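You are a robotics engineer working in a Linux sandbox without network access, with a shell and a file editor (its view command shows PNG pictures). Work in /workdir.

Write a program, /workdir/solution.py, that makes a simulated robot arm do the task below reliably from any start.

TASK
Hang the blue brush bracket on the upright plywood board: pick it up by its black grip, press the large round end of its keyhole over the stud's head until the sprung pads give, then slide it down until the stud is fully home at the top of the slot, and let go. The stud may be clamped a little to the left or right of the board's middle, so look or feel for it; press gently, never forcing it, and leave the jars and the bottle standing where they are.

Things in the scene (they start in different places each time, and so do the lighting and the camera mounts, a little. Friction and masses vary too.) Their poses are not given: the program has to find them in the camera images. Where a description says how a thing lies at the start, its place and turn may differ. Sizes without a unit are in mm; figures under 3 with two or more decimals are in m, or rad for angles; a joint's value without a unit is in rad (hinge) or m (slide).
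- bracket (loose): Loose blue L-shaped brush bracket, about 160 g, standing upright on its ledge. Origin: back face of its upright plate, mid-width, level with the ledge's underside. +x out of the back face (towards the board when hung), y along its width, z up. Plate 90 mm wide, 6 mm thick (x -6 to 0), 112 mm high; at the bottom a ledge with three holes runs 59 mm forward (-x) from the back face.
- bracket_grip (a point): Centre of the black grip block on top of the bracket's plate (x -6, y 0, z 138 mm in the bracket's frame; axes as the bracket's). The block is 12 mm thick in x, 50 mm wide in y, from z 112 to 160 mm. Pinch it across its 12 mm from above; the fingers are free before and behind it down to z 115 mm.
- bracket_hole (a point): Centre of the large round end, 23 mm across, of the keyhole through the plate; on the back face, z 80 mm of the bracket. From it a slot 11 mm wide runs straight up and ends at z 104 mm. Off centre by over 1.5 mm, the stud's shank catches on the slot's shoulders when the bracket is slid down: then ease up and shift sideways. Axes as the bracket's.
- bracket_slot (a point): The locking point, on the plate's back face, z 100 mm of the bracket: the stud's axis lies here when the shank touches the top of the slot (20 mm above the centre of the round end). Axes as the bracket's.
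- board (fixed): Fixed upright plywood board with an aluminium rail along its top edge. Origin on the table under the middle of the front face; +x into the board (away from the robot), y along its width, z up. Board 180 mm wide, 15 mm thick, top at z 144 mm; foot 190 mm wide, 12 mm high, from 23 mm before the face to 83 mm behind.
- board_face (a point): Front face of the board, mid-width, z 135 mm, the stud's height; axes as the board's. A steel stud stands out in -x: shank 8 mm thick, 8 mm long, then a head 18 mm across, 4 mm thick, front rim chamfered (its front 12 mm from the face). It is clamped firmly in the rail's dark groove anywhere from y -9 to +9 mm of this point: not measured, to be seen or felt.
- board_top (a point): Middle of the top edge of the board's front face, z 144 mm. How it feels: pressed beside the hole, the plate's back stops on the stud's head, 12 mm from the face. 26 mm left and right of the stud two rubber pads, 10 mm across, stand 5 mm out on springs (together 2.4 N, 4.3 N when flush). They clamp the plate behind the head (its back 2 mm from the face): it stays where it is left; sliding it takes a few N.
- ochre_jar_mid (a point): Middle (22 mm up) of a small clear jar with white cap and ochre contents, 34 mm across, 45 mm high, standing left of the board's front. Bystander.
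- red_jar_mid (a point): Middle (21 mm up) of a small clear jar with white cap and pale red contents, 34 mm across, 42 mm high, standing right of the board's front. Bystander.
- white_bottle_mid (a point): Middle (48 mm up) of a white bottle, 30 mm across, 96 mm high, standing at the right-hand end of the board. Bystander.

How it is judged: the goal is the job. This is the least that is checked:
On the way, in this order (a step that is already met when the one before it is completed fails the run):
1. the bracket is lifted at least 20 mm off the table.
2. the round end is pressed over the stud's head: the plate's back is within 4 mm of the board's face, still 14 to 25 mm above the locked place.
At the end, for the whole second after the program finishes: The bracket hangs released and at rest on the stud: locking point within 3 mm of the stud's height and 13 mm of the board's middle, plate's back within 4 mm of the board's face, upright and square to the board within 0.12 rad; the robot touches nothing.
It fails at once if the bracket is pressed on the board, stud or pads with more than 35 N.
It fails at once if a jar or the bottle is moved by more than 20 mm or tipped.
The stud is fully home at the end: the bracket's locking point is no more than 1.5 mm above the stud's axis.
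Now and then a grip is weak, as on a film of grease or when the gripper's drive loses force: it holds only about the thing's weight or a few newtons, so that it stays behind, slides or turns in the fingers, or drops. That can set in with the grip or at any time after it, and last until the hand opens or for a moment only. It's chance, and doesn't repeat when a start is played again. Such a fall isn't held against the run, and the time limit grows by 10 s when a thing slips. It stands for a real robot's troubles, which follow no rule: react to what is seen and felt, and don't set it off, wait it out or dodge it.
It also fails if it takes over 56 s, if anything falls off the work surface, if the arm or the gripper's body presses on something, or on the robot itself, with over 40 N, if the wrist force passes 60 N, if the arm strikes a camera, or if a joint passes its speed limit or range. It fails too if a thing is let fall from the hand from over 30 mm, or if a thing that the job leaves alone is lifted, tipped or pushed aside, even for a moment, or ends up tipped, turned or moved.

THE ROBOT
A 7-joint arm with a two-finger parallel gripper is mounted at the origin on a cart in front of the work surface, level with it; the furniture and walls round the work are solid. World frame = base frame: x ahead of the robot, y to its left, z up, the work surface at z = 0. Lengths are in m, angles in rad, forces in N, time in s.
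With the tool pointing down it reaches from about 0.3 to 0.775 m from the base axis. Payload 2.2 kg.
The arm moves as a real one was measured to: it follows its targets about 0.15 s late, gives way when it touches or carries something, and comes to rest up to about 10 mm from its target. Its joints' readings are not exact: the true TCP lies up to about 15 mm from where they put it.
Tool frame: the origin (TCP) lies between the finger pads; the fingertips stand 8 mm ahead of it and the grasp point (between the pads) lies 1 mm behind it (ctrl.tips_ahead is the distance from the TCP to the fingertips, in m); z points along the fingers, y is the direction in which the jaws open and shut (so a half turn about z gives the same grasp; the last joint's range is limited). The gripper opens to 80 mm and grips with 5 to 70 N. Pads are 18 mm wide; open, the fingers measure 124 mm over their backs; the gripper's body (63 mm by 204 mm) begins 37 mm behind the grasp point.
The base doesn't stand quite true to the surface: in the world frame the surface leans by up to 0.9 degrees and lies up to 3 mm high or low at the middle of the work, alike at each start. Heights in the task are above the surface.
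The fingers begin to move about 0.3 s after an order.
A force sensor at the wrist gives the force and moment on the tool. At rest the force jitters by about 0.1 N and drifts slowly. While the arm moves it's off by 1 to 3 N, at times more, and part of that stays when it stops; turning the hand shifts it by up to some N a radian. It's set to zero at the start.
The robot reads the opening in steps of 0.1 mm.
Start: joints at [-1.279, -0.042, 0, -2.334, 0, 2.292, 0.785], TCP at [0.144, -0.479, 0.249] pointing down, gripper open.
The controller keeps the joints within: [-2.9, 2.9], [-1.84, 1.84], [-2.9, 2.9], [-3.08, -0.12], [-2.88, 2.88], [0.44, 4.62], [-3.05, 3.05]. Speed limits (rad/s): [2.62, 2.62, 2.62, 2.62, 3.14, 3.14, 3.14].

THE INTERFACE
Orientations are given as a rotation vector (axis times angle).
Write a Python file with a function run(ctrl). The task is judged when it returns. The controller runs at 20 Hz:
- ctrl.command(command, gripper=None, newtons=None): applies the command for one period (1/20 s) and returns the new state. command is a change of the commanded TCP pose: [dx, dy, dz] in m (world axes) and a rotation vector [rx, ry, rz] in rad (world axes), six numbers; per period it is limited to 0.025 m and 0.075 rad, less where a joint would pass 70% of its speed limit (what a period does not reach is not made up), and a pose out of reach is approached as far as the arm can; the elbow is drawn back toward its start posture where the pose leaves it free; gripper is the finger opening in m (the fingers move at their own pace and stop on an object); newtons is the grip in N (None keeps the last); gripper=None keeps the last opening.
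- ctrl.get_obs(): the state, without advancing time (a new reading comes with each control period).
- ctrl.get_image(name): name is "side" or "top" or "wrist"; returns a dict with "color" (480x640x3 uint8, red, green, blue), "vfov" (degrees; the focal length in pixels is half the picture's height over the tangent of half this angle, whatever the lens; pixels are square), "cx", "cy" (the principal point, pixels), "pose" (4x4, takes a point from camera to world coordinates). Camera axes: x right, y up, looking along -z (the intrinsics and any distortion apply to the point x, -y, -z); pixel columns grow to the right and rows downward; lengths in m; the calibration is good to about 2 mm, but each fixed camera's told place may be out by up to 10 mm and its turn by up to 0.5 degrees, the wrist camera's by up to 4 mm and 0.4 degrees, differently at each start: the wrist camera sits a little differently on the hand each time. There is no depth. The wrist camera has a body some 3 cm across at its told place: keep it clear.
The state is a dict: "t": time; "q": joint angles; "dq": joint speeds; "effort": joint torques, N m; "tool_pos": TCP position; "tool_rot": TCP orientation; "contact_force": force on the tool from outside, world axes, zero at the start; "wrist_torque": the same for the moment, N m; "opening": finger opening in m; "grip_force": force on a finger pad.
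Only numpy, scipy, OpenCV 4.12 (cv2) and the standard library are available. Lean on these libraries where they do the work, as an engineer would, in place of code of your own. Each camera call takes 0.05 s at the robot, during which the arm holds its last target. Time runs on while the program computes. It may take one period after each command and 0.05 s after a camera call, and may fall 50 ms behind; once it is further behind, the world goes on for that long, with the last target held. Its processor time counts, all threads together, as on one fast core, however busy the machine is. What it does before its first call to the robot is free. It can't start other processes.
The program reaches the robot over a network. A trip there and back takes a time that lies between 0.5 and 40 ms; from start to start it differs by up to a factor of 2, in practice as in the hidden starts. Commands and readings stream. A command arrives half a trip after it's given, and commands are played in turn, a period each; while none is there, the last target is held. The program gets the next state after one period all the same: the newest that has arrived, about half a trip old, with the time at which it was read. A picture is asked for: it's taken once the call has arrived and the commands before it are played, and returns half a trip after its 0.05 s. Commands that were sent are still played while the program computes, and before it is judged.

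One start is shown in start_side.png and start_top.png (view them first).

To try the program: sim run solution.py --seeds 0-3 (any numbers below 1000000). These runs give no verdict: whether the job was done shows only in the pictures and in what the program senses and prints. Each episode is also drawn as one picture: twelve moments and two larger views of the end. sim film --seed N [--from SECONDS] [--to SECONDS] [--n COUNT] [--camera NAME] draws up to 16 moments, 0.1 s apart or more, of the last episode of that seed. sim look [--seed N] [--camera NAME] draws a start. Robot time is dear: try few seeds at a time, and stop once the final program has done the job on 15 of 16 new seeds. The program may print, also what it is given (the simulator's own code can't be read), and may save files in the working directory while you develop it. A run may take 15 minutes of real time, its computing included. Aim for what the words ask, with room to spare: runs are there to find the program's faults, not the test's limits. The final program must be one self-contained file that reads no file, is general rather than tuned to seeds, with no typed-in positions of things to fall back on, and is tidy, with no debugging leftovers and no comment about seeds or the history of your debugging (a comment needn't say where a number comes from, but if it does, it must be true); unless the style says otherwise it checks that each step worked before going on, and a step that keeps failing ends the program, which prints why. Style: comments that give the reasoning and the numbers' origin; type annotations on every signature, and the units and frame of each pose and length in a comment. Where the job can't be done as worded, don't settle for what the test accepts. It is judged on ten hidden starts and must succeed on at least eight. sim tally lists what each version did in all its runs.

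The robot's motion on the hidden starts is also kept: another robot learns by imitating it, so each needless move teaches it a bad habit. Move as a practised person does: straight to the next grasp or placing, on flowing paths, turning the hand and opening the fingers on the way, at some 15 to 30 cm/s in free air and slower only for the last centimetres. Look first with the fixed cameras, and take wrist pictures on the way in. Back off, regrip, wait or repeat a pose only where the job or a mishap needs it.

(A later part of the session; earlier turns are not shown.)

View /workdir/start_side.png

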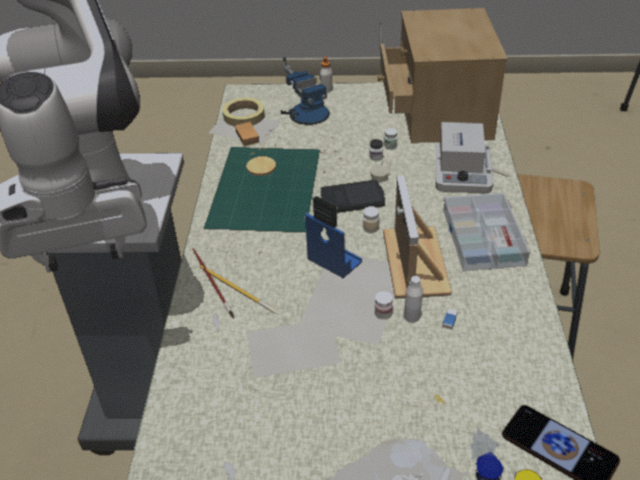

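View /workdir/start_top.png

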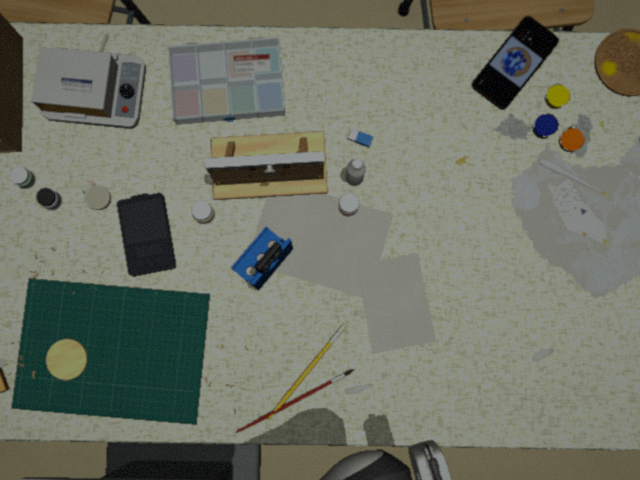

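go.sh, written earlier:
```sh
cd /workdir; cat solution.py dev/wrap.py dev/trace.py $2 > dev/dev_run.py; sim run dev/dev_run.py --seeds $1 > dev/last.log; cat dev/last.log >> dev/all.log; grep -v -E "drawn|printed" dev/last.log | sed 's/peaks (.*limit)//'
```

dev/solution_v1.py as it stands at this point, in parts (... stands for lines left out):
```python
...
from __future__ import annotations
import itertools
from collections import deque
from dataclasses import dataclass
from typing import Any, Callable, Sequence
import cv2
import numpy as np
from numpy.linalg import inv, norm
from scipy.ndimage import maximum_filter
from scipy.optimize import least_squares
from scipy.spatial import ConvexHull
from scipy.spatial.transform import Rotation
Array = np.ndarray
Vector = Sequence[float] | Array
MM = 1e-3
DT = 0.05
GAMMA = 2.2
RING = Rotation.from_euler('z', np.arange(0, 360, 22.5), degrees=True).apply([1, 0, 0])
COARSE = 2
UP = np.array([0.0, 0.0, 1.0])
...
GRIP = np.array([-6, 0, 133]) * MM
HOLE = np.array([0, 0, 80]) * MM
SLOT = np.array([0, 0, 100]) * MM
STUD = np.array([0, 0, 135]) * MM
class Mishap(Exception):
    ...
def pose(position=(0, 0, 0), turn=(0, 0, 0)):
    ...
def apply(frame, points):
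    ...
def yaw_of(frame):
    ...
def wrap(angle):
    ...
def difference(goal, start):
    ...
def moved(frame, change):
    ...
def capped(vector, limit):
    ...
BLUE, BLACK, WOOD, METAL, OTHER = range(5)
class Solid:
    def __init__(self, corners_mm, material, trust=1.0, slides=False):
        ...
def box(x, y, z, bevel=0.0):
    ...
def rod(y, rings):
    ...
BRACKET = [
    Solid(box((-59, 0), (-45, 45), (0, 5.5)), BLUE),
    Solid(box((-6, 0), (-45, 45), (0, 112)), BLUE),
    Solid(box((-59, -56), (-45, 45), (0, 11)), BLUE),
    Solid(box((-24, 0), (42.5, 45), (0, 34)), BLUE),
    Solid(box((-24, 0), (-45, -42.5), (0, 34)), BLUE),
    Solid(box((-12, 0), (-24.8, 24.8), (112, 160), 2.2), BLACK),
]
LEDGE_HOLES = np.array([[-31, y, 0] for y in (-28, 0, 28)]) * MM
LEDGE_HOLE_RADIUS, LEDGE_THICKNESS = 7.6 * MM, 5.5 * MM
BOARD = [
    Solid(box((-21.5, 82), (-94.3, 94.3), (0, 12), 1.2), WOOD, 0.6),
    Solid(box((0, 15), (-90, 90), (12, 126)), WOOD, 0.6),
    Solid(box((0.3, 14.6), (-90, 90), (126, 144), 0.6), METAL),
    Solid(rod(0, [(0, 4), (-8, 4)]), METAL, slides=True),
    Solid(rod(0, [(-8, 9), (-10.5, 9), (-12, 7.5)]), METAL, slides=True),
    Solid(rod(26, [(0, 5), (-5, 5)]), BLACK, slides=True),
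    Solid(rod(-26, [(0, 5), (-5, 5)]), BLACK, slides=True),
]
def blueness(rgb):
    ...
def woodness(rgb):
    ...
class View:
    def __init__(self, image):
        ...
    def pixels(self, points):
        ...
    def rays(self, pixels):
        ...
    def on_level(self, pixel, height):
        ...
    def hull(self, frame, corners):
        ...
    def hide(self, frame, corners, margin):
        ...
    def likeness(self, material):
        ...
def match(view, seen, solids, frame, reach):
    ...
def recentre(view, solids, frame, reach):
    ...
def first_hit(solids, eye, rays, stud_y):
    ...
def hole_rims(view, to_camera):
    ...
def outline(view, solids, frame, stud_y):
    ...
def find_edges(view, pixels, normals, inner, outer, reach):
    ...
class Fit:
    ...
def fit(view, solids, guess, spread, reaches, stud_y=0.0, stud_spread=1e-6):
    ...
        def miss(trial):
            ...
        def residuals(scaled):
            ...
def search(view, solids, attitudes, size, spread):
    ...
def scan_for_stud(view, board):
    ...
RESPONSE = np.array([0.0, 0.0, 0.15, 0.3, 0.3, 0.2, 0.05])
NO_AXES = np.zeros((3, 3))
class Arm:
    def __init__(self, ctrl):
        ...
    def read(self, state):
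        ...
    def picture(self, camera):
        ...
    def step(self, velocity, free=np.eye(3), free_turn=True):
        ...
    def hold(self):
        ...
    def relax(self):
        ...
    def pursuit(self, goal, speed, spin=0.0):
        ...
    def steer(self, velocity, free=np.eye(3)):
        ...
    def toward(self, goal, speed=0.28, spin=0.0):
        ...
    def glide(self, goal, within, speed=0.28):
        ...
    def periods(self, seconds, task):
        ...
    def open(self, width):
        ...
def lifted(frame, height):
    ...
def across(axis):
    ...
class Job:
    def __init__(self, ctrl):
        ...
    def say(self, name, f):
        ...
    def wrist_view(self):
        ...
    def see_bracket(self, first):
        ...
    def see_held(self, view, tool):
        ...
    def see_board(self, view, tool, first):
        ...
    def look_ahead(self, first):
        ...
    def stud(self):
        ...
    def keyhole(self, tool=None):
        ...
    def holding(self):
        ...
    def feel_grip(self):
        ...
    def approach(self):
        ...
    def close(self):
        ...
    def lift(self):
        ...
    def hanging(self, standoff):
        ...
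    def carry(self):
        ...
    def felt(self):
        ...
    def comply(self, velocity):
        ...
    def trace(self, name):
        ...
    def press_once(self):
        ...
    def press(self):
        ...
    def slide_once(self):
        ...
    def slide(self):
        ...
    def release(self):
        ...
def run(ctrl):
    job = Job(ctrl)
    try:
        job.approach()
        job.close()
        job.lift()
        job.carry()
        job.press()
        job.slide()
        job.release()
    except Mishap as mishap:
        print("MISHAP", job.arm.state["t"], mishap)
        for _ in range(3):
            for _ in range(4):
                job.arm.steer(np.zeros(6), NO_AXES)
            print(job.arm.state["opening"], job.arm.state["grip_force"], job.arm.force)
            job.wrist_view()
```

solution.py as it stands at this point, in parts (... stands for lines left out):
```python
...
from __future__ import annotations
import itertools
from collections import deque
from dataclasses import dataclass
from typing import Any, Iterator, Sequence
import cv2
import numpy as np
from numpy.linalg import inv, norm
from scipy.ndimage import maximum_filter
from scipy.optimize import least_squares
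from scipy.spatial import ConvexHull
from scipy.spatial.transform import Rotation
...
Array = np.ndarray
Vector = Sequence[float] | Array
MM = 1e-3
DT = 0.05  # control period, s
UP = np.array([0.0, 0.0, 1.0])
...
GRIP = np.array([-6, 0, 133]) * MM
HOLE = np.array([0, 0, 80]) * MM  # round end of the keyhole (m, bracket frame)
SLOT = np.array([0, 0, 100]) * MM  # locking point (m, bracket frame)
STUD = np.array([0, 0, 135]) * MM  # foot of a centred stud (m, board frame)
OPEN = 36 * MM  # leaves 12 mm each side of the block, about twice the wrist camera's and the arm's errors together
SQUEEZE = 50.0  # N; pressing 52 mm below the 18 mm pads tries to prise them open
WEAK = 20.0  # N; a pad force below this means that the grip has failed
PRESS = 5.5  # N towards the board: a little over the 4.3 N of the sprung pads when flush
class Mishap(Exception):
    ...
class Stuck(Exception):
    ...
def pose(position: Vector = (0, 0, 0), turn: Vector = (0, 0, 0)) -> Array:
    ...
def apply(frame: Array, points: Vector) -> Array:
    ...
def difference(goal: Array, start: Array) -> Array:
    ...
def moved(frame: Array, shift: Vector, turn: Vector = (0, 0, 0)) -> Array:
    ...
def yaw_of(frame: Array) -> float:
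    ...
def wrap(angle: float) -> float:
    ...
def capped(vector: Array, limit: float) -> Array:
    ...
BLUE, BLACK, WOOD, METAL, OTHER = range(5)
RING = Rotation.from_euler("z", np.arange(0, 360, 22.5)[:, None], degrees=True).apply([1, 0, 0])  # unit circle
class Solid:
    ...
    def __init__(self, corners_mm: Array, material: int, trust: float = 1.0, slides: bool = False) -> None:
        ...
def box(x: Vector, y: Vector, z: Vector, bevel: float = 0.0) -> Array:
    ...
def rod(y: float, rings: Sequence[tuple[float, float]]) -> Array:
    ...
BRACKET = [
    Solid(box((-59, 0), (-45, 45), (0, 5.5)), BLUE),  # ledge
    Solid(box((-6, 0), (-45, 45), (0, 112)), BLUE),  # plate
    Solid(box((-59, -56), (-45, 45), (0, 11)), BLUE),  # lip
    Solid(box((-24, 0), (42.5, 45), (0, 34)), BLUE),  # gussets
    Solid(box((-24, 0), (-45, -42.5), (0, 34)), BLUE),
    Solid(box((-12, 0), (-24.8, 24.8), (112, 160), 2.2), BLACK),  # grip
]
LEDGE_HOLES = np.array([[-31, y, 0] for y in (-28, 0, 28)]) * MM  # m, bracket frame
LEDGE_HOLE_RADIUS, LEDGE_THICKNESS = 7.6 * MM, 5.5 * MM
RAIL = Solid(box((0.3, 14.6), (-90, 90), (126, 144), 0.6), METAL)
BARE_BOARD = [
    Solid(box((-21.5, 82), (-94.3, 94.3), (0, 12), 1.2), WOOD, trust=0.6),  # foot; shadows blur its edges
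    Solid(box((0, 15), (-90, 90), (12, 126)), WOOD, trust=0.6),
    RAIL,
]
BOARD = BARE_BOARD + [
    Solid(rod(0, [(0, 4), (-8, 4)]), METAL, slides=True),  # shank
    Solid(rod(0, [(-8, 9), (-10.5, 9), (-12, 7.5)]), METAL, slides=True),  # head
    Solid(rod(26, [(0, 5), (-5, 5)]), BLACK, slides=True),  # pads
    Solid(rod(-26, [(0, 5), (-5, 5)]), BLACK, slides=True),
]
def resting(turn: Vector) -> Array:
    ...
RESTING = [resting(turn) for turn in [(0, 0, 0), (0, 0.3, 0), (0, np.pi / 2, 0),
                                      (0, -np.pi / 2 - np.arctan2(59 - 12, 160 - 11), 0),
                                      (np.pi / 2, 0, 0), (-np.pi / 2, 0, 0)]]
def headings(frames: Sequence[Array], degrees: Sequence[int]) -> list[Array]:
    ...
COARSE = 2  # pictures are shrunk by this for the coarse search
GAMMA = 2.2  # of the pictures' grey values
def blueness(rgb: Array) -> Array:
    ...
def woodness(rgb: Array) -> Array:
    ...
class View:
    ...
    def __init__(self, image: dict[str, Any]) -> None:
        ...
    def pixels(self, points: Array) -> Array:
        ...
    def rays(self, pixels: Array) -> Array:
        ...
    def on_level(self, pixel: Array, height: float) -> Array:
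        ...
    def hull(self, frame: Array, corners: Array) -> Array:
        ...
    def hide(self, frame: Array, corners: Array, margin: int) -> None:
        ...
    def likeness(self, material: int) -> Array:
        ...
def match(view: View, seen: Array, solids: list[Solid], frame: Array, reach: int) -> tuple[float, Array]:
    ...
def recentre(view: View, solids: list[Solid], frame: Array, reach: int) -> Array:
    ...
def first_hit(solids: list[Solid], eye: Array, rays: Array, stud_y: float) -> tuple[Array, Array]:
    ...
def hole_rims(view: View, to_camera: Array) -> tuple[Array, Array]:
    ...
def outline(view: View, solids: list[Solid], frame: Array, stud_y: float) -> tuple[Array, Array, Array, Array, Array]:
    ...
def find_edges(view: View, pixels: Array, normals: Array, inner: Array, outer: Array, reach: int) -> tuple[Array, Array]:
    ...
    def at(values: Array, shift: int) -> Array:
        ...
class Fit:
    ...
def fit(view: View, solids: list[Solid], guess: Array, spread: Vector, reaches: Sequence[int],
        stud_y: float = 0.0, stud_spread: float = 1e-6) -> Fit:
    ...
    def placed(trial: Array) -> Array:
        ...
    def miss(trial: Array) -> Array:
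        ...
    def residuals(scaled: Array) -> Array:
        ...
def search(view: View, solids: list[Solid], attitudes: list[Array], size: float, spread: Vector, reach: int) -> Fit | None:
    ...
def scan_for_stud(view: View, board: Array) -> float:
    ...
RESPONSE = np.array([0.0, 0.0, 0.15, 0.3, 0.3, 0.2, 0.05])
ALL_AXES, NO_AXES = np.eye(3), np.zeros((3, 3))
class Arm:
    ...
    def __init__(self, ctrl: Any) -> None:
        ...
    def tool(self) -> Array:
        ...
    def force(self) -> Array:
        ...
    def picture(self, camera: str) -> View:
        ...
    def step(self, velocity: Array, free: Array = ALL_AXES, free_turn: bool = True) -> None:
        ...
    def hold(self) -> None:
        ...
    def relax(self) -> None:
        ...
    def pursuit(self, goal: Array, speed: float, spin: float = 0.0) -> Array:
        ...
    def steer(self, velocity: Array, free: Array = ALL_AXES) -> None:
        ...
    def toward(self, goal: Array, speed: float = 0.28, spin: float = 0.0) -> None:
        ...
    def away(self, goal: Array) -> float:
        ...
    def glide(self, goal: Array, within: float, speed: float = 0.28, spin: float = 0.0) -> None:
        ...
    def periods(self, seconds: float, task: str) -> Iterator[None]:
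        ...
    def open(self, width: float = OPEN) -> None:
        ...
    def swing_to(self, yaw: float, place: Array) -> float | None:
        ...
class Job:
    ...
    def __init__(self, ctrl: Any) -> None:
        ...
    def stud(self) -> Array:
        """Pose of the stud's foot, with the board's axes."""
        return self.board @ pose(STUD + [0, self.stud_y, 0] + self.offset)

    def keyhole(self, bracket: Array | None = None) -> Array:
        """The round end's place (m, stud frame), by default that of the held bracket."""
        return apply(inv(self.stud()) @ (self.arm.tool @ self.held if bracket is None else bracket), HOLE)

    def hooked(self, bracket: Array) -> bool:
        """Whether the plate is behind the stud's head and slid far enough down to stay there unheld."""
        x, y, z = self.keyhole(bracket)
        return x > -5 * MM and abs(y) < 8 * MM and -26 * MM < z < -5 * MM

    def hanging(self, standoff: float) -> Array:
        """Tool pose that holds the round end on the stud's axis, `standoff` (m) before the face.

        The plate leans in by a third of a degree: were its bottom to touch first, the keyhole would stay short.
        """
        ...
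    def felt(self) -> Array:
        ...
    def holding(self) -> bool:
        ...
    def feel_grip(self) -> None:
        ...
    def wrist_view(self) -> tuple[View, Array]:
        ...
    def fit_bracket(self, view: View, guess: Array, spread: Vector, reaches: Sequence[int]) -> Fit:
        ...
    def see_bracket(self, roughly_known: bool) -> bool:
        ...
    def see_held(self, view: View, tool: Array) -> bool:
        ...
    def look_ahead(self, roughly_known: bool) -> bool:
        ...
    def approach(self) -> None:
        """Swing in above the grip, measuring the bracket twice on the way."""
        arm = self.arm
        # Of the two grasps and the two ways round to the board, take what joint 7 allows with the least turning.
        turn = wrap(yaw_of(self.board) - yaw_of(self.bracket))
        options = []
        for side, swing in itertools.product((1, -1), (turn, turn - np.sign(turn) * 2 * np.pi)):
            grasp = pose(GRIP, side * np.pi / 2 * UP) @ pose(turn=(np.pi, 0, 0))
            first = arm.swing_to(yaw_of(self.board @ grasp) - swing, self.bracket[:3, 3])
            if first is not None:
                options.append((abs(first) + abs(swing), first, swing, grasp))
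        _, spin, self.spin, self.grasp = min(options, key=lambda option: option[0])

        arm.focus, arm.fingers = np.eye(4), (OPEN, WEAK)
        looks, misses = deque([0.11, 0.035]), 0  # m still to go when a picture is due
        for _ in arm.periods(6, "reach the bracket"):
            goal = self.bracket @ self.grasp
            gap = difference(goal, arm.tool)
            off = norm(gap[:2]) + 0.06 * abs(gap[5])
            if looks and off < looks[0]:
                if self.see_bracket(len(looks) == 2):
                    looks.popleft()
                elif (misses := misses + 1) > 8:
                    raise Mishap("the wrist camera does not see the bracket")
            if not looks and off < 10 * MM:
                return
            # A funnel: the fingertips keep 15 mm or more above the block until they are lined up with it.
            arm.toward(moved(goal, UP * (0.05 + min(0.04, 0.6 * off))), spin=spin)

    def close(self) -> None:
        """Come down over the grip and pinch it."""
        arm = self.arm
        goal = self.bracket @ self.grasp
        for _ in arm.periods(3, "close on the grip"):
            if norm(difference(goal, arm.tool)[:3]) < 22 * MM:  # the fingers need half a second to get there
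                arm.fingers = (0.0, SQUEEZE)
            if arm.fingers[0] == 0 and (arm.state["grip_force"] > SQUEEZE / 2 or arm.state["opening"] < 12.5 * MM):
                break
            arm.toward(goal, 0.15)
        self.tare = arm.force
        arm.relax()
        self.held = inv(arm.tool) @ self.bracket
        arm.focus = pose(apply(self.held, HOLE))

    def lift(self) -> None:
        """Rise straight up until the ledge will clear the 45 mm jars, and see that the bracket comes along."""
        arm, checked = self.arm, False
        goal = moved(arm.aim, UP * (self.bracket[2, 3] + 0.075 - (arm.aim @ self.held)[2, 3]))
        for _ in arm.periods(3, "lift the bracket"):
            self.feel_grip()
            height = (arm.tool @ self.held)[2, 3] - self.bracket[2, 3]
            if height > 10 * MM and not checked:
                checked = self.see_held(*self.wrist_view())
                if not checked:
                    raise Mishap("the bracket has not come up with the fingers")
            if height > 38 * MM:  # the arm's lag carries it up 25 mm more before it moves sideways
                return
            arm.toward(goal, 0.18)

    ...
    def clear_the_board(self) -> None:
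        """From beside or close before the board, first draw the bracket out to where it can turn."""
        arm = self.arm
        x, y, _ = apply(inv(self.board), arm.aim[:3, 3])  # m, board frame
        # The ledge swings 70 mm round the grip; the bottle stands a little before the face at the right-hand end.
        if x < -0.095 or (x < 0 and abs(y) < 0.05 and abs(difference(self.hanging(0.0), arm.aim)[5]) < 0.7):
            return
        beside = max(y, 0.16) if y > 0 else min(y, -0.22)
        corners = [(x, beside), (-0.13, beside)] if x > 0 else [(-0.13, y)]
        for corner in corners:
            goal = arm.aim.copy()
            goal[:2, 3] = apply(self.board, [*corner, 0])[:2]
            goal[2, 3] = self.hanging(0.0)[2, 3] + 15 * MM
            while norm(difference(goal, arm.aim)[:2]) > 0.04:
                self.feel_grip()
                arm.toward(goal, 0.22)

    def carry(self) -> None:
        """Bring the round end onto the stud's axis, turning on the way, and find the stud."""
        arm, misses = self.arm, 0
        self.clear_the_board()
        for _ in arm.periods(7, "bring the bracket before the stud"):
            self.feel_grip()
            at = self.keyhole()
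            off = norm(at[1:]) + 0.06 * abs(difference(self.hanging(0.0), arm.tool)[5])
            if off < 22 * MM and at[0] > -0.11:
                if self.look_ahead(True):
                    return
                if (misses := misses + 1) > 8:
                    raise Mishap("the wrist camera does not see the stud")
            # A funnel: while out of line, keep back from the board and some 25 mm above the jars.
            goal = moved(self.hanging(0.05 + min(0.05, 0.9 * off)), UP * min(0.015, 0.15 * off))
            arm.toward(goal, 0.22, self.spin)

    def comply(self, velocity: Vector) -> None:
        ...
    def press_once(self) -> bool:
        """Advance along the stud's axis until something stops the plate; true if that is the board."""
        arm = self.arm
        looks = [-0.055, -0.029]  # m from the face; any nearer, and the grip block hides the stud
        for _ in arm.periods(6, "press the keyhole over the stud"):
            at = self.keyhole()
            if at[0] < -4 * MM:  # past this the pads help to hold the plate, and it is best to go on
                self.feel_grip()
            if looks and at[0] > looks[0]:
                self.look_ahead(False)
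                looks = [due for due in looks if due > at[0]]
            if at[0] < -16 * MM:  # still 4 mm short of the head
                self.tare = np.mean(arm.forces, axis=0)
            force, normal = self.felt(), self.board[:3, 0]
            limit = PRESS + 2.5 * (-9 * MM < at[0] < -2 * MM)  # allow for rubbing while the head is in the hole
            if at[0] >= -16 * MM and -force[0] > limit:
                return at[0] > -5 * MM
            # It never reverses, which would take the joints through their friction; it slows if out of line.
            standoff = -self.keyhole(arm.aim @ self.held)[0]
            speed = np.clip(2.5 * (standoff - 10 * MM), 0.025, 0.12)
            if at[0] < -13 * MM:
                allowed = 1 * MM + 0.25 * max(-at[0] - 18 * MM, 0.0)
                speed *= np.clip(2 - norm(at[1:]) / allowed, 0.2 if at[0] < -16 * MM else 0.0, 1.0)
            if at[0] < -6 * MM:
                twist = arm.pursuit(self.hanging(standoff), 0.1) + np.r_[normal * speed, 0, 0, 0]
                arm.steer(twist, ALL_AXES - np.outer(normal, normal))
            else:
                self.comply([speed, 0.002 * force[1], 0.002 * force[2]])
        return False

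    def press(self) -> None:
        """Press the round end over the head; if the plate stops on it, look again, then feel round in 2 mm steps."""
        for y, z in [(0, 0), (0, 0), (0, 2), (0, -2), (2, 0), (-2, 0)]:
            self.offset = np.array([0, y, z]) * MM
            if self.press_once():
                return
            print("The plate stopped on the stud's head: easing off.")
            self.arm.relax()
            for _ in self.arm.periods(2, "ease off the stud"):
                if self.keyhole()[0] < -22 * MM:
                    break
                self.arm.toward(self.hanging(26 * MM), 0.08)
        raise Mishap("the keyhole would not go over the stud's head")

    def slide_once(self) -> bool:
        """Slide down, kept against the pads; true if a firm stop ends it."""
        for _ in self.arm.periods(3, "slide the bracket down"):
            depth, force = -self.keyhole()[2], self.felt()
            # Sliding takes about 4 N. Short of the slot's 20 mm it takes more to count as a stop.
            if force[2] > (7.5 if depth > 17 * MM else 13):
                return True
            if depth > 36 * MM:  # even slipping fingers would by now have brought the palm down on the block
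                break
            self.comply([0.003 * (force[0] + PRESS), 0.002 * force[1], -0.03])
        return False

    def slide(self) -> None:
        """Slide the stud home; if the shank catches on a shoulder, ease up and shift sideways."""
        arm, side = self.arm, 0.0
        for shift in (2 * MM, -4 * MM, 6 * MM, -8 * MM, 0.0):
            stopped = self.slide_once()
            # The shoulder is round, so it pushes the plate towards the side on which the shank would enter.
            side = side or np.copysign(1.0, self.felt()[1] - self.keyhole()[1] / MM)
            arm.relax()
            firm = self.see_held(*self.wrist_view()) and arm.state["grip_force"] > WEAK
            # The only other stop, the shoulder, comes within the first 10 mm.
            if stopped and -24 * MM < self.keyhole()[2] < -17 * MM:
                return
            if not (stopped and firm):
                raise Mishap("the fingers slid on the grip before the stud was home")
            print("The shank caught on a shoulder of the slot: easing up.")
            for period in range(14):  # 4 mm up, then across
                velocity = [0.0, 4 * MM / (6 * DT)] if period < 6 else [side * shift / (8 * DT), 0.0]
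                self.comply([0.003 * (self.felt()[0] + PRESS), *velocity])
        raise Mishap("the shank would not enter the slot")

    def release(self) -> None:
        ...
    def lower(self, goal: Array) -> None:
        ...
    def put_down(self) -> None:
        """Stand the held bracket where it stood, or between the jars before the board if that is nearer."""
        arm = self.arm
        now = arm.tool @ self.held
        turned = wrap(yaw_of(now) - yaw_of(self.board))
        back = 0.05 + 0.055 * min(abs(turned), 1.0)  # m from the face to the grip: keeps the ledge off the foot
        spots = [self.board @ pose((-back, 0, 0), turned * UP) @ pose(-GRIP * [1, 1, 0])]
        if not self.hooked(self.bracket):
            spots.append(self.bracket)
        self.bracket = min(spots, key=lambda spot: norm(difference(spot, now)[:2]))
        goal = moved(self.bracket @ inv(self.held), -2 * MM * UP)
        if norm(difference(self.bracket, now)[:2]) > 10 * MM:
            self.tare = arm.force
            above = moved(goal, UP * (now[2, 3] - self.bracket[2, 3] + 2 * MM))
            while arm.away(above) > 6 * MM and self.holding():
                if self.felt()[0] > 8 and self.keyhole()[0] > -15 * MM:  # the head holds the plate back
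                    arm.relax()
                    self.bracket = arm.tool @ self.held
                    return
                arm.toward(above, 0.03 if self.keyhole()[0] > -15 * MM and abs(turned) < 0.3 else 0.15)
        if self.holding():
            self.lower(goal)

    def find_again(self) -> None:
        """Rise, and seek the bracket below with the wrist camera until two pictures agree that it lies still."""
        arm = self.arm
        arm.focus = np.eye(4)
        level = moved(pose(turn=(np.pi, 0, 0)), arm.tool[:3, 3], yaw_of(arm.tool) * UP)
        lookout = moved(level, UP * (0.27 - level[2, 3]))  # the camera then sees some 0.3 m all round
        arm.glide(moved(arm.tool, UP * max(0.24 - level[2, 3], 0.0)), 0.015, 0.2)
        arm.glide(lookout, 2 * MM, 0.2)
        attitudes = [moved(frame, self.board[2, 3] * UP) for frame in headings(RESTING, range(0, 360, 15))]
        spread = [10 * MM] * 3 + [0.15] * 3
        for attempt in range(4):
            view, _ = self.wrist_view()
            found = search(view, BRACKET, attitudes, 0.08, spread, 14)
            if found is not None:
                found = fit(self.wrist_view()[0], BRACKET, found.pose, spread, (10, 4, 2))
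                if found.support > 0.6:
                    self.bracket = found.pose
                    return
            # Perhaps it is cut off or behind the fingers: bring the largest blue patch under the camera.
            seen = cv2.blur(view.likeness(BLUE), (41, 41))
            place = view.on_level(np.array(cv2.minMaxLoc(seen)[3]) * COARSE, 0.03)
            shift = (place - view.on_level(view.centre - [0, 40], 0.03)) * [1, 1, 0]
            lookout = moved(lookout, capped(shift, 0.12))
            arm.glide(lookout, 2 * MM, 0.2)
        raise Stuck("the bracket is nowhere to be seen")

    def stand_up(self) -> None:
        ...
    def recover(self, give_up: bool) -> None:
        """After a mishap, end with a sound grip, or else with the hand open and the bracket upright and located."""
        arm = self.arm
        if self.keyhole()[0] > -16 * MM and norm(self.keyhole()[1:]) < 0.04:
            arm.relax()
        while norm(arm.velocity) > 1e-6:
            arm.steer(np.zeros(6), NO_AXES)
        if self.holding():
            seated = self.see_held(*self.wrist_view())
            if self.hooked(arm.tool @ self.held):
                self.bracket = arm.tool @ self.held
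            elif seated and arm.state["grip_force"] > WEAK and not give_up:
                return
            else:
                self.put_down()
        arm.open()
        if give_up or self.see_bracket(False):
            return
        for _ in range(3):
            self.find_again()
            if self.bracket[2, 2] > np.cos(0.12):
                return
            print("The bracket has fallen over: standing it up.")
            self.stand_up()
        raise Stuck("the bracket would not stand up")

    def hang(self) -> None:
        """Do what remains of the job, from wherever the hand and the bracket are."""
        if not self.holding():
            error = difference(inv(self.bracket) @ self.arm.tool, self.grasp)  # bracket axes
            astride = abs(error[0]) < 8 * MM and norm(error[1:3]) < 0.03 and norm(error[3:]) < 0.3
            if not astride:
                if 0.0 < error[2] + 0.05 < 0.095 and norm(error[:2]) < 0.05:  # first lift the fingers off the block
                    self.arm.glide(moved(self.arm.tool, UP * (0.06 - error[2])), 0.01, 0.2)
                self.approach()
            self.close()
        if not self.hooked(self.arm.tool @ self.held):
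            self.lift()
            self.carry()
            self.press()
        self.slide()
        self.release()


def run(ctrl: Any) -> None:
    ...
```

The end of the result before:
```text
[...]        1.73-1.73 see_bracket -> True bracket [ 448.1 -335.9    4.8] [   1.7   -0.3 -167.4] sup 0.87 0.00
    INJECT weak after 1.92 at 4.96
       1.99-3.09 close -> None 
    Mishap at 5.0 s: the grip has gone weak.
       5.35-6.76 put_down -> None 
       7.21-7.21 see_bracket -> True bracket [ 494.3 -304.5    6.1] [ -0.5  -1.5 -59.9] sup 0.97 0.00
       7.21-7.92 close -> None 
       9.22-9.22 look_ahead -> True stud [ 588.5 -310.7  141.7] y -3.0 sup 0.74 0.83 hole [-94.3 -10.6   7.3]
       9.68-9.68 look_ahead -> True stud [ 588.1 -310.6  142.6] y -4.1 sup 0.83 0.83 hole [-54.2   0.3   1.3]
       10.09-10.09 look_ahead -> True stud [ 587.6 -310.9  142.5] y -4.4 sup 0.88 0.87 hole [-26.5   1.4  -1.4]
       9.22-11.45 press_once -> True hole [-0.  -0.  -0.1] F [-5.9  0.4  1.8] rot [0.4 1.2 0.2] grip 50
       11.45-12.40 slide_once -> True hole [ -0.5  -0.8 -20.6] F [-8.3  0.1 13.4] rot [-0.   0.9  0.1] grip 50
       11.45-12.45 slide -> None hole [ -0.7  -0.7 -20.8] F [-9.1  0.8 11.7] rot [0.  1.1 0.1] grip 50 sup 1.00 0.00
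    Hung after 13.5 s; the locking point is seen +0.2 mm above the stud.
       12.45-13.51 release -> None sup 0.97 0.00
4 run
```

```bash
cd /workdir && sim film --seed 30 --from 6.6 --to 17 --n 16 --camera side; cat dev/show.py | head -30
```

```text
picture: /workdir/pics/part_2_30.png
import sys,pickle;sys.path.insert(0,'/workdir')
import solution as S,numpy as np,cv2
from scipy.spatial.transform import Rotation
np.set_printoptions(precision=2,suppress=True,linewidth=200)
def tile(ims,cols):
    rows=[]
    for j in range(0,len(ims),cols):
        h=max(i.shape[0] for i in ims[j:j+cols]);rows.append(np.hstack([np.pad(i,((0,h-i.shape[0]),(0,4),(0,0))) for i in ims[j:j+cols]]))
    w=max(r.shape[1] for r in rows);return np.vstack([np.pad(r,((0,4),(0,w-r.shape[1]),(0,0))) for r in rows])
def draw(v,items,k=3,pad=15):
    D=[]
    for solids,T,sy,hid in items:
        v.hidden=hid;P,uv,N,own,bey=S.outline(v,solids,T,sy)
        if len(P)<3: continue
        off,ok=S.find_edges(v,uv,N,np.array([s.material for s in solids])[own],bey,2);D.append((uv,N,off,ok))
    if not D: return v.rgb[...,::-1].astype(np.uint8)
    uv,N,off,ok=[np.concatenate(a) for a in zip(*D)]
    lo=np.maximum(uv.min(0)-pad,0).astype(int);hi=(uv.max(0)+pad).astype(int)
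    im=cv2.resize(((v.rgb[lo[1]:hi[1],lo[0]:hi[0],::-1]/255)**.6*255).astype(np.uint8),None,fx=k,fy=k,interpolation=cv2.INTER_CUBIC)
    for p,n,o,g in zip(uv,N,off,ok):
        a=((p-lo+.5)*k).astype(int);b=((p+n*o-lo+.5)*k).astype(int)
        cv2.circle(im,tuple(map(int,a)),1,(0,255,0) if g and abs(o)<1 else (0,0,255),-1)
        if g and abs(o)>=1: cv2.line(im,tuple(map(int,a)),tuple(map(int,b)),(0,255,255),1)
    return im
def load(n): return pickle.load(open(f'/workdir/data/{n}.pkl','rb'))
if __name__=='__main__':
    R=load(sys.argv[1]);idx=[int(a) for a in sys.argv[2:]] or range(len(R['img']));out=[]
    print([(i,n,round(R['cmd'][max(c-1,0)][3]['t'],2)) for i,(n,d,c) in enumerate(R['img'])])
    for i in idx:
        i%=len(R['img']);v=S.View(R['img'][i][1]);last={}
```

View /workdir/pics/part_2_30.png

```bash
cd /workdir && python3 -c "
import sys;sys.path.insert(0,'dev')
from show import *
R=load('r8c1a99')
for c,g,n,o in R['cmd']:
    if 6.6<o['t']<10: print('%.2f'%o['t'],(np.array(o['tool_pos'])*1000).round(1),np.round(o['contact_force'],1),np.round(o['wrist_torque'],2),'%.1f %.1f'%(o['opening']*1000,o['grip_force']),g,n)
"
```

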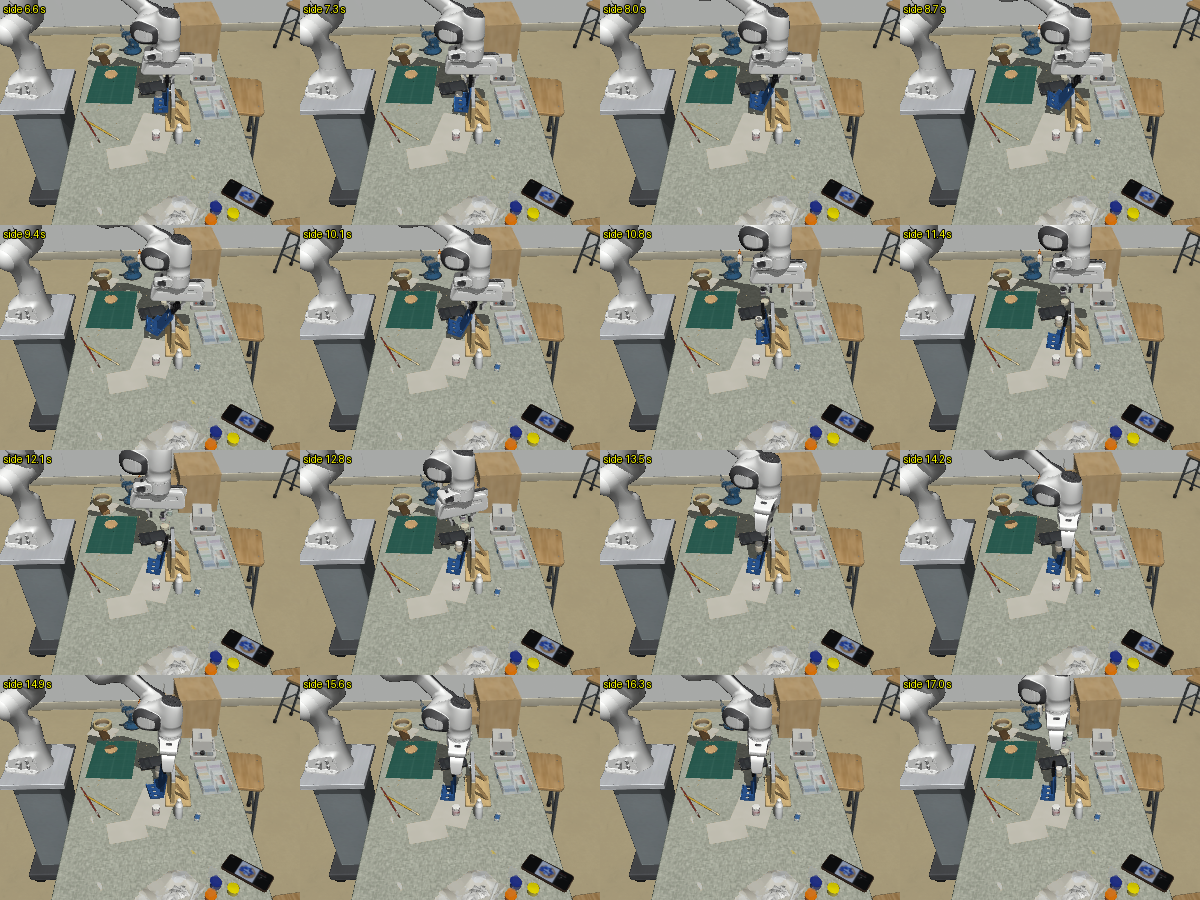

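```text
6.65 [ 603.7 -222.4  193.3] [-0.1  0.1 -2.5] [ 0.02 -0.03  0.01] 11.7 50.0 0.0 50.0
6.70 [ 604.9 -222.4  193.3] [ 0.  -0.2 -2.5] [ 0.02 -0.03  0.01] 11.7 50.0 0.0 50.0
6.75 [ 606.2 -222.4  193.4] [ 0.1 -0.4 -2.2] [ 0.03 -0.03  0.  ] 11.7 50.0 0.0 50.0
6.80 [ 607.4 -222.5  193.4] [ 0.1 -0.1 -1.5] [ 0.01 -0.05  0.01] 11.7 50.0 0.0 50.0
6.85 [ 608.6 -222.7  193.4] [-1.9  0.2 -0.7] [ 0.11  0.53 -0.03] 11.7 50.0 0.0 50.0
6.90 [ 608.8 -222.7  193.2] [-2.6  0.5 -1.2] [ 0.14  0.6  -0.03] 11.7 50.0 0.0 50.0
6.95 [ 609.1 -222.8  193.2] [-2.8  0.6 -1.4] [ 0.15  0.6  -0.03] 11.7 50.0 0.0 50.0
7.00 [ 609.6 -222.8  193.2] [-2.9  0.6 -1.3] [ 0.12  0.65 -0.03] 11.7 50.0 0.0 50.0
7.05 [ 610.2 -222.8  193.2] [-3.1  0.8 -1.8] [ 0.12  0.68 -0.02] 11.7 50.0 0.0 50.0
7.10 [ 611.2 -222.9  193.4] [-3.1  1.  -0.4] [ 0.11  0.66 -0.  ] 12.2 5.1 0.0 5.0
7.15 [ 612.4 -223.   193.7] [-3.5  0.9 -1.4] [ 0.1   0.65 -0.  ] 12.7 5.1 0.0 5.0
7.20 [ 613.6 -222.9  193.9] [-3.3  0.9 -1.5] [ 0.08  0.68 -0.  ] 13.0 5.2 0.0 5.0
7.25 [ 614.7 -223.   194. ] [-3.2  0.6 -0.7] [ 0.08  0.72 -0.01] 13.1 5.2 0.0 5.0
7.30 [ 615.7 -223.   194. ] [-3.   0.2 -0.6] [ 0.08  0.76 -0.02] 13.2 5.3 0.0 5.0
7.35 [ 616.8 -223.1  194.2] [-3.1  0.5 -0.5] [ 0.08  0.78 -0.01] 13.6 5.4 0.0 5.0
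7.40 [ 617.9 -223.1  194.4] [-2.8  0.5 -0.3] [ 0.05  0.76 -0.  ] 14.1 5.4 0.0 5.0
7.45 [ 619.  -223.1  194.5] [-3.1  0.2 -0.6] [0.04 0.8  0.  ] 14.4 5.5 0.0 5.0
7.50 [ 620.1 -223.1  194.6] [-3.2  0.1 -1.2] [ 0.04  0.83 -0.01] 14.6 5.5 0.0 5.0
7.55 [ 621.1 -223.1  194.6] [-3.9  0.2 -0.9] [ 0.03  0.85 -0.01] 14.8 5.6 0.0 5.0
7.60 [ 622.2 -223.1  194.8] [-4.   0.3 -1. ] [0.01 0.86 0.  ] 15.3 5.7 0.0 5.0
7.65 [ 623.2 -223.1  194.8] [-3.6  0.4 -1.5] [ 0.    0.88 -0.01] 15.7 5.7 0.0 5.0
7.70 [ 624.3 -223.1  194.9] [-4.  -0.1 -2. ] [-0.01  0.92  0.01] 16.0 5.8 0.0 5.0
7.75 [ 625.3 -223.1  194.9] [-4.4 -0.  -1.5] [-0.02  0.94 -0.01] 16.4 5.9 0.0 5.0
7.80 [ 626.4 -223.1  195. ] [-3.6  0.  -1.3] [-0.05  0.99  0.  ] 16.9 6.0 0.0 5.0
7.85 [ 627.4 -223.2  195. ] [-4.1 -0.3 -1.4] [-0.05  1.02  0.  ] 17.3 6.0 0.0 5.0
7.90 [ 628.4 -223.2  195. ] [-4.7 -0.4 -1.5] [-0.07  1.05 -0.  ] 17.8 6.1 0.0 5.0
7.95 [ 629.4 -223.2  194.9] [-4.9 -0.  -1.3] [-0.09  1.09 -0.  ] 18.2 6.2 0.0 5.0
8.00 [ 630.4 -223.2  194.9] [-5.2 -0.1 -1.5] [-0.1   1.14 -0.  ] 18.7 6.2 0.0 5.0
8.05 [ 631.3 -223.2  194.8] [-5.  -0.6 -1.2] [-0.1   1.17  0.02] 19.2 6.3 0.0 5.0
8.10 [ 632.3 -223.2  194.8] [-5.  -0.4 -1.6] [-0.11  1.2   0.  ] 19.7 6.4 0.0 5.0
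8.15 [ 633.2 -223.2  194.7] [-5.3 -0.7 -1. ] [-0.12  1.25  0.01] 20.2 6.4 0.0 5.0
8.20 [ 634.2 -223.2  194.6] [-5.6 -0.8 -1. ] [-0.14  1.29  0.  ] 20.7 6.5 0.0 5.0
8.25 [ 635.2 -223.2  194.6] [-5.8 -0.7 -1.8] [-0.13  1.33  0.01] 21.2 6.5 0.0 5.0
8.30 [ 636.1 -223.3  194.4] [-5.8 -0.7 -1.8] [-0.12  1.37  0.01] 21.7 6.6 0.0 5.0
8.35 [ 636.9 -223.3  194.2] [-5.9 -0.4 -0.3] [-0.09  1.38 -0.01] 22.2 7.1 0.0 5.0
8.40 [ 637.6 -223.3  193.9] [-5.7 -0.2  0.7] [-0.07  1.4  -0.01] 22.7 7.7 0.0 5.0
8.45 [ 638.  -223.3  193.7] [-5.5 -0.2  2. ] [-0.05  1.42 -0.  ] 22.9 8.1 0.0 5.0
8.50 [ 638.1 -223.3  193.5] [-5.5  0.   2.8] [-0.04  1.45  0.  ] 23.0 8.5 0.0 5.0
8.55 [ 638.1 -223.3  193.4] [-5.3 -0.1  3.8] [-0.03  1.44 -0.01] 23.1 8.8 0.0 5.0
8.60 [ 638.  -223.3  193.2] [-5.2 -0.   4.8] [-0.03  1.43 -0.02] 23.1 9.0 0.0 5.0
8.65 [ 638.  -223.3  193. ] [-5.3  0.1  5.2] [-0.01  1.46 -0.01] 23.1 9.3 0.0 5.0
8.70 [ 637.9 -223.3  192.6] [-5.5 -0.1  6.2] [-0.01  1.51 -0.01] 23.1 9.7 0.0 5.0
8.75 [ 637.8 -223.3  192. ] [-5.4 -0.   6.3] [-0.01  1.47 -0.  ] 23.3 9.6 0.0 5.0
8.80 [ 637.6 -223.2  191. ] [-6.1 -0.3  6.9] [-0.01  1.54  0.  ] 23.4 9.8 0.0 5.0
8.85 [ 637.4 -223.2  189.9] [-6.6  0.4  6.6] [ 0.02  1.67 -0.  ] 23.6 10.0 0.0 5.0
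8.90 [ 637.1 -223.1  188.5] [-5.5 -0.   6.1] [ 0.02  1.6  -0.01] 24.0 9.6 0.0 5.0
8.95 [ 636.8 -223.1  187.1] [-5.4  0.6  8.2] [ 0.01  1.62 -0.  ] 24.3 10.4 0.0 5.0
9.00 [ 636.5 -223.3  186.4] [-6.   0.2  9.7] [-0.03  1.71  0.03] 24.3 11.0 0.0 5.0
9.05 [ 636.4 -223.4  186.3] [-6.4  0.1  9.7] [0.07 1.75 0.  ] 24.3 10.8 0.0 5.0
9.10 [ 636.4 -223.5  186.1] [-6.1 -0.  10.6] [-0.01  1.72  0.03] 24.3 11.1 0.0 5.0
9.15 [ 636.4 -223.6  185.9] [-6.4  0.  11.8] [0.03 1.78 0.01] 24.4 11.5 0.0 5.0
9.20 [ 636.6 -223.7  185.6] [-6.3  0.4 13.6] [0.13 1.82 0.  ] 24.6 12.3 0.0 5.0
9.37 [ 636.1 -224.1  186.4] [-3.7  1.   4.2] [ 0.19  0.91 -0.02] 24.4 6.1 0.0 5.0
9.53 [ 635.7 -224.1  186.5] [-6.5  0.8  6.4] [ 0.22  1.62 -0.03] 23.4 17.0 0.036000000000000004 20.0
9.58 [ 635.  -224.1  186.7] [-5.9  1.1  5.8] [ 0.27  1.59 -0.02] 22.8 16.7 0.036000000000000004 20.0
9.63 [ 634.6 -224.1  186.7] [-5.9  1.   6.4] [ 0.25  1.57 -0.02] 22.5 16.7 0.036000000000000004 20.0
9.68 [ 634.5 -224.1  186.7] [-5.7  0.9  6.6] [ 0.21  1.47 -0.02] 22.4 16.6 0.036000000000000004 20.0
9.73 [ 634.5 -224.1  186.7] [-5.7  0.9  6.5] [ 0.23  1.48 -0.03] 22.4 16.6 0.036000000000000004 20.0
9.78 [ 634.5 -224.1  186.7] [-5.6  1.   6.4] [ 0.22  1.47 -0.02] 22.4 16.6 0.036000000000000004 20.0
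9.83 [ 634.5 -224.1  186.7] [-0.3  0.2  2.3] [0.04 0.06 0.01] 23.5 1.1 0.036000000000000004 20.0
9.88 [ 634.5 -224.   186.7] [-0.4  0.1  1.1] [0.04 0.05 0.  ] 27.1 0.4 0.036000000000000004 20.0
9.93 [ 634.5 -224.   186.7] [-0.4  0.2  1.7] [0.02 0.08 0.  ] 31.6 0.7 0.036000000000000004 20.0
9.98 [ 634.5 -224.   186.7] [-0.8  0.3  2.2] [0.02 0.14 0.01] 34.5 0.8 0.036000000000000004 20.0
```

```bash
cd /workdir && python3 - <<'EOF'
s=open('solution.py').read()
def rep(a,b):
    global s
    assert s.count(a)==1,(s.count(a),a)
    s=s.replace(a,b)
rep('''            at = self.keyhole()
            if at[0] < -4 * MM:  # past this the pads help to hold the plate, and it is best to go on
                self.feel_grip()
            if looks''','''            self.feel_grip()
            at = self.keyhole()
            if looks''')
rep('''    def press(self) -> None:''','''    def ease_off(self) -> None:
        """Draw the plate back off the stud; if it has sunk behind the head, raise it first."""
        self.arm.relax()
        for _ in self.arm.periods(3, "ease off the stud"):
            x, _, z = self.keyhole()
            if x < -22 * MM or not self.holding():
                return
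            sunk = x > -6 * MM and z < -2 * MM
            self.arm.toward(self.hanging(-x if sunk else 26 * MM), 0.06)

    def press(self) -> None:''')
rep('''            self.arm.relax()
            for _ in self.arm.periods(2, "ease off the stud"):
                if self.keyhole()[0] < -22 * MM:
                    break
                self.arm.toward(self.hanging(26 * MM), 0.08)
''','''            self.ease_off()
''')
rep('''            depth, force = -self.keyhole()[2], self.felt()
''','''            self.feel_grip()
            depth, force = -self.keyhole()[2], self.felt()
''')
rep('''            firm = self.see_held(*self.wrist_view()) and arm.state["grip_force"] > WEAK
''','''            firm = self.see_held(*self.wrist_view())
''')
rep('''    def hooked(self, bracket: Array) -> bool:
        """Whether the plate is behind the stud's head and slid far enough down to stay there unheld."""
        x, y, z = self.keyhole(bracket)
        return x > -5 * MM and abs(y) < 8 * MM and -26 * MM < z < -5 * MM
''','''    def at_stud(self, bracket: Array | None = None) -> bool:
        """Whether the plate, by default the held one, is on the stud or within 4 mm of its head."""
        x, y, z = self.keyhole(bracket)
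        return -16 * MM < x < 0.03 and abs(y) < 15 * MM and abs(z) < 0.03

    def hooked(self, bracket: Array | None = None) -> bool:
        """Whether the plate is behind the head, and 2 mm lower than where the slot's shoulders begin to hold it."""
        x, _, z = self.keyhole(bracket)
        return self.at_stud(bracket) and x > -5 * MM and z < -5 * MM
''')
rep('''        arm = self.arm
        now = arm.tool @ self.held
        turned''','''        arm = self.arm
        if self.at_stud():
            self.ease_off()
        now = arm.tool @ self.held
        turned''')
rep('''        if not self.hooked(self.bracket):
            spots''','''        if not self.at_stud(self.bracket):
            spots''')
rep('''            self.tare = arm.force
            above = moved(goal, UP * (now[2, 3] - self.bracket[2, 3] + 2 * MM))
            while arm.away(above) > 6 * MM and self.holding():
                if self.felt()[0] > 8 and self.keyhole()[0] > -15 * MM:  # the head holds the plate back
                    arm.relax()
                    self.bracket = arm.tool @ self.held
                    return
                arm.toward(above, 0.03 if self.keyhole()[0] > -15 * MM and abs(turned) < 0.3 else 0.15)
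''','''            above = moved(goal, UP * (now[2, 3] - self.bracket[2, 3] + 2 * MM))
            while arm.away(above) > 6 * MM and self.holding():
                arm.toward(above, 0.15)
''')
rep('''        if self.keyhole()[0] > -16 * MM and norm(self.keyhole()[1:]) < 0.04:
            arm.relax()
''','''        if self.at_stud():
            arm.relax()
''')
rep('''            if self.hooked(arm.tool @ self.held):
                self.bracket''','''            if self.hooked():
                self.bracket''')
rep('''        if not self.hooked(self.arm.tool @ self.held):
            self.lift()
            self.carry()
            self.press()
''','''        if not self.at_stud():
            self.lift()
            self.carry()
        if not self.hooked():
            self.press()
''')
rep('for attempt in range(4):','for _ in range(4):')
open('solution.py','w').write(s)
EOF
cat > dev/hook_weak2.py <<'EOF'

_H={'on':False,'done':False,'d':float(np.random.default_rng().uniform(-8,12))*1e-3,'job':None}
_ji=Job.__init__
def _ini(s,c): _H['job']=s;_ji(s,c)
Job.__init__=_ini
def _HOOK(s,g,n):
    o=s.o;j=_H['job']
    if o is None or _H['done']: return g,n
    if not _H['on'] and j.holding():
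        x,y,z=j.keyhole()
        if j.at_stud() and (x>_H['d'] if _H['d']<0 else (x>-.004 and -z>_H['d'])): _H['on']=True;print('INJECT weak at %.2f'%o['t'],(j.keyhole()*1000).round(1))
    if _H['on']:
        if g>0:_H['done']=True;return g,n
        return g,5.
    return g,n
EOF
bash dev/go.sh 34-37 dev/hook_weak2.py | grep -v look_ahead
```

```text
seed 34: ran (13.15 s, 0.07 s of it while the program computed)
  : {'wrist_N': 15.84, 'joint_speed': 0.44}
    REC r28fa69
       1.60-1.60 see_bracket -> True bracket [ 456.5 -219.2    5.9] [   1.1   -0.6 -158.3] sup 0.83 0.00
       2.02-2.02 see_bracket -> True bracket [ 458.3 -219.4    7.2] [   1.3   -0.6 -158.6] sup 0.92 0.00
       2.28-3.43 close -> None 
       6.19-8.44 press_once -> True hole [-0.1 -1.3 -0.3] F [-5.7  0.7  1.9] rot [-0.7  1.4  0.9] grip 50
    INJECT weak at 8.99 [-0.4 -0.6 -8.2]
    Mishap at 9.0 s: the grip has gone weak.
       9.09 held True moved [-0.1 -0.  -0.4] [-0.   4.1 -0.3] sup 1.00 0.00 grip 5
       9.60-9.60 see_bracket -> True bracket [ 625.2 -235.9   44.6] [-1.9  3.4 -0.1] sup 0.64 0.00
       9.60-10.32 close -> None 
       10.32-10.67 slide_once -> True hole [  5.7  -1.1 -20.8] F [-0.2  0.   9.1] rot [-0.5  3.7 -0.4] grip 49
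       10.72 held True moved [-6.6 -0.7  0.2] [1.1 2.5 0.3] sup 0.99 0.00 grip 49
       10.32-10.72 slide -> None hole [ -3.1  -0.6 -20.3] F [-1.   0.6 11.2] rot [ 0.6  6.1 -0.2] grip 49 sup 0.99 0.00
    Hung after 11.8 s; the locking point is seen +0.3 mm above the stud.
       10.72-11.78 release -> None sup 0.97 0.00
seed 35: ran (16.85 s)
  : {'wrist_N': 10.19, 'joint_speed': 0.43}
    REC rd92d10
       1.32-1.32 see_bracket -> True bracket [ 468.9 -376.3    5. ] [ -0.2  -1.4 -87.9] sup 0.89 0.00
       1.63-1.63 see_bracket -> True bracket [ 470.2 -377.3    5.8] [ -0.2  -1.5 -87.8] sup 0.97 0.00
       2.00-3.15 close -> None 
    INJECT weak at 7.02 [-4.2 -0.3 -0.4]
    Mishap at 7.1 s: the grip has gone weak.
       7.12 held True moved [-0.2 -0.1 -0.1] [ 0.1  2.  -0.1] sup 0.98 0.00 grip 5
       7.12-9.53 put_down -> None 
       9.98-9.98 see_bracket -> True bracket [ 534.9 -301.6    5.1] [-1.6 -0.   8.1] sup 0.98 0.00
       9.98-10.70 close -> None 
       11.21-13.48 press_once -> True hole [ 0.4 -0.2 -0.7] F [-5.6 -0.7  1.3] rot [ 0.2  0.1 -0.1] grip 50
       13.48-14.38 slide_once -> True hole [ -0.6   1.5 -19.7] F [-7.1  2.9  8.9] rot [ 0.8  1.6 -0.2] grip 50
       13.48-14.43 slide -> None hole [ -0.9   1.4 -20.5] F [-7.2  3.   8.2] rot [ 1.   1.9 -0. ] grip 50 sup 0.99 0.00
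    Hung after 15.5 s; the locking point is seen +0.2 mm above the stud.
       14.43-15.49 release -> None sup 0.98 0.00
seed 36: ran (16.52 s)
  : {'wrist_N': 13.57, 'joint_speed': 0.6}
    REC r4bf97d
       1.27-1.27 see_bracket -> True bracket [ 464.8 -380.1    4.5] [ -0.8  -1.4 -60.5] sup 0.99 0.00
       1.63-1.63 see_bracket -> True bracket [ 466.  -380.5    6.5] [ -0.9  -1.5 -60.5] sup 0.99 0.00
       1.95-3.10 close -> None 
    INJECT weak at 6.65 [-2.6 -1.  -0.3]
    Mishap at 6.7 s: the grip has gone weak.
       6.75 held False moved [-0.2 -0.3 -0.2] [ 0.3  5.6 -0.6] sup 0.98 0.00 grip 5
       6.75-9.07 put_down -> None 
       9.52-9.52 see_bracket -> True bracket [ 524.5 -365.1    5.8] [-1.7 -0.5 -6.5] sup 0.97 0.00
       9.52-10.23 close -> None 
       10.75-13.09 press_once -> True hole [ 0.4 -0.2 -0.2] F [-5.6  0.1  1.1] rot [ 0.4  1.2 -0.1] grip 50
       13.09-14.04 slide_once -> True hole [ -0.3  -0.9 -21.5] F [-10.5   1.8  13.8] rot [ 0.4  1.2 -0.2] grip 50
       13.09-14.09 slide -> None hole [ -0.5  -0.8 -21.4] F [-9.8  2.4 11.2] rot [ 0.5  1.5 -0.2] grip 50 sup 0.97 0.00
    Hung after 15.2 s; the locking point is seen -0.7 mm above the stud.
       14.09-15.15 release -> None sup 0.89 0.00
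seed 37: ran (13.94 s, 0.28 s of it while the program computed)
  : {'wrist_N': 11.36, 'joint_speed': 0.43}
    REC r3d7357
       1.32-1.32 see_bracket -> True bracket [ 463.1 -388.5    5.3] [  0.   -1.8 -85.2] sup 0.81 0.00
       1.58-1.58 see_bracket -> True bracket [ 463.9 -389.     5.9] [ -0.   -1.9 -85.2] sup 0.97 0.00
       1.90-3.05 close -> None 
       4.81-7.13 press_once -> True hole [ 0.4 -1.3 -0.1] F [-6.   0.3  1.2] rot [-0.4  1.5  0.5] grip 28
    INJECT weak at 7.58 [-0.4 -1.2 -4.5]
    Mishap at 7.6 s: the grip has gone weak.
       7.68 held True moved [ 0.4 -0.  -0.7] [-0.   5.1 -0.2] sup 0.97 0.00 grip 5
       8.19-8.19 see_bracket -> False bracket [ 563.5 -346.4   52.9] [-1.6  6.5  1.2] sup 0.15 0.00
       8.19-8.95 find_again -> None bracket [ 574.3 -347.1   50.5] [-1.2 -0.9  1.3] sup 0.95 0.00
       8.95-8.95 see_bracket -> True bracket [ 574.3 -347.3   50. ] [-1.2 -1.   1.1] sup 0.99 0.00
       9.46-9.46 see_bracket -> True bracket [ 574.3 -347.3   49.9] [-1.2 -1.   1.1] sup 0.99 0.00
       9.46-10.82 close -> None 
       10.82-11.47 slide_once -> True hole [ -1.4  -1.3 -18.7] F [-4.8  1.4  8.2] rot [ 0.4 -0.4  0.1] grip 50
       10.82-11.53 slide -> None hole [ -1.2   0.7 -19.8] F [-5.   1.7  9.2] rot [ 0.7 -0.1  0.1] grip 50 sup 0.99 0.00
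    Hung after 12.6 s; the locking point is seen +0.7 mm above the stud.
       11.53-12.58 release -> None sup 0.99 0.00
4 run
```

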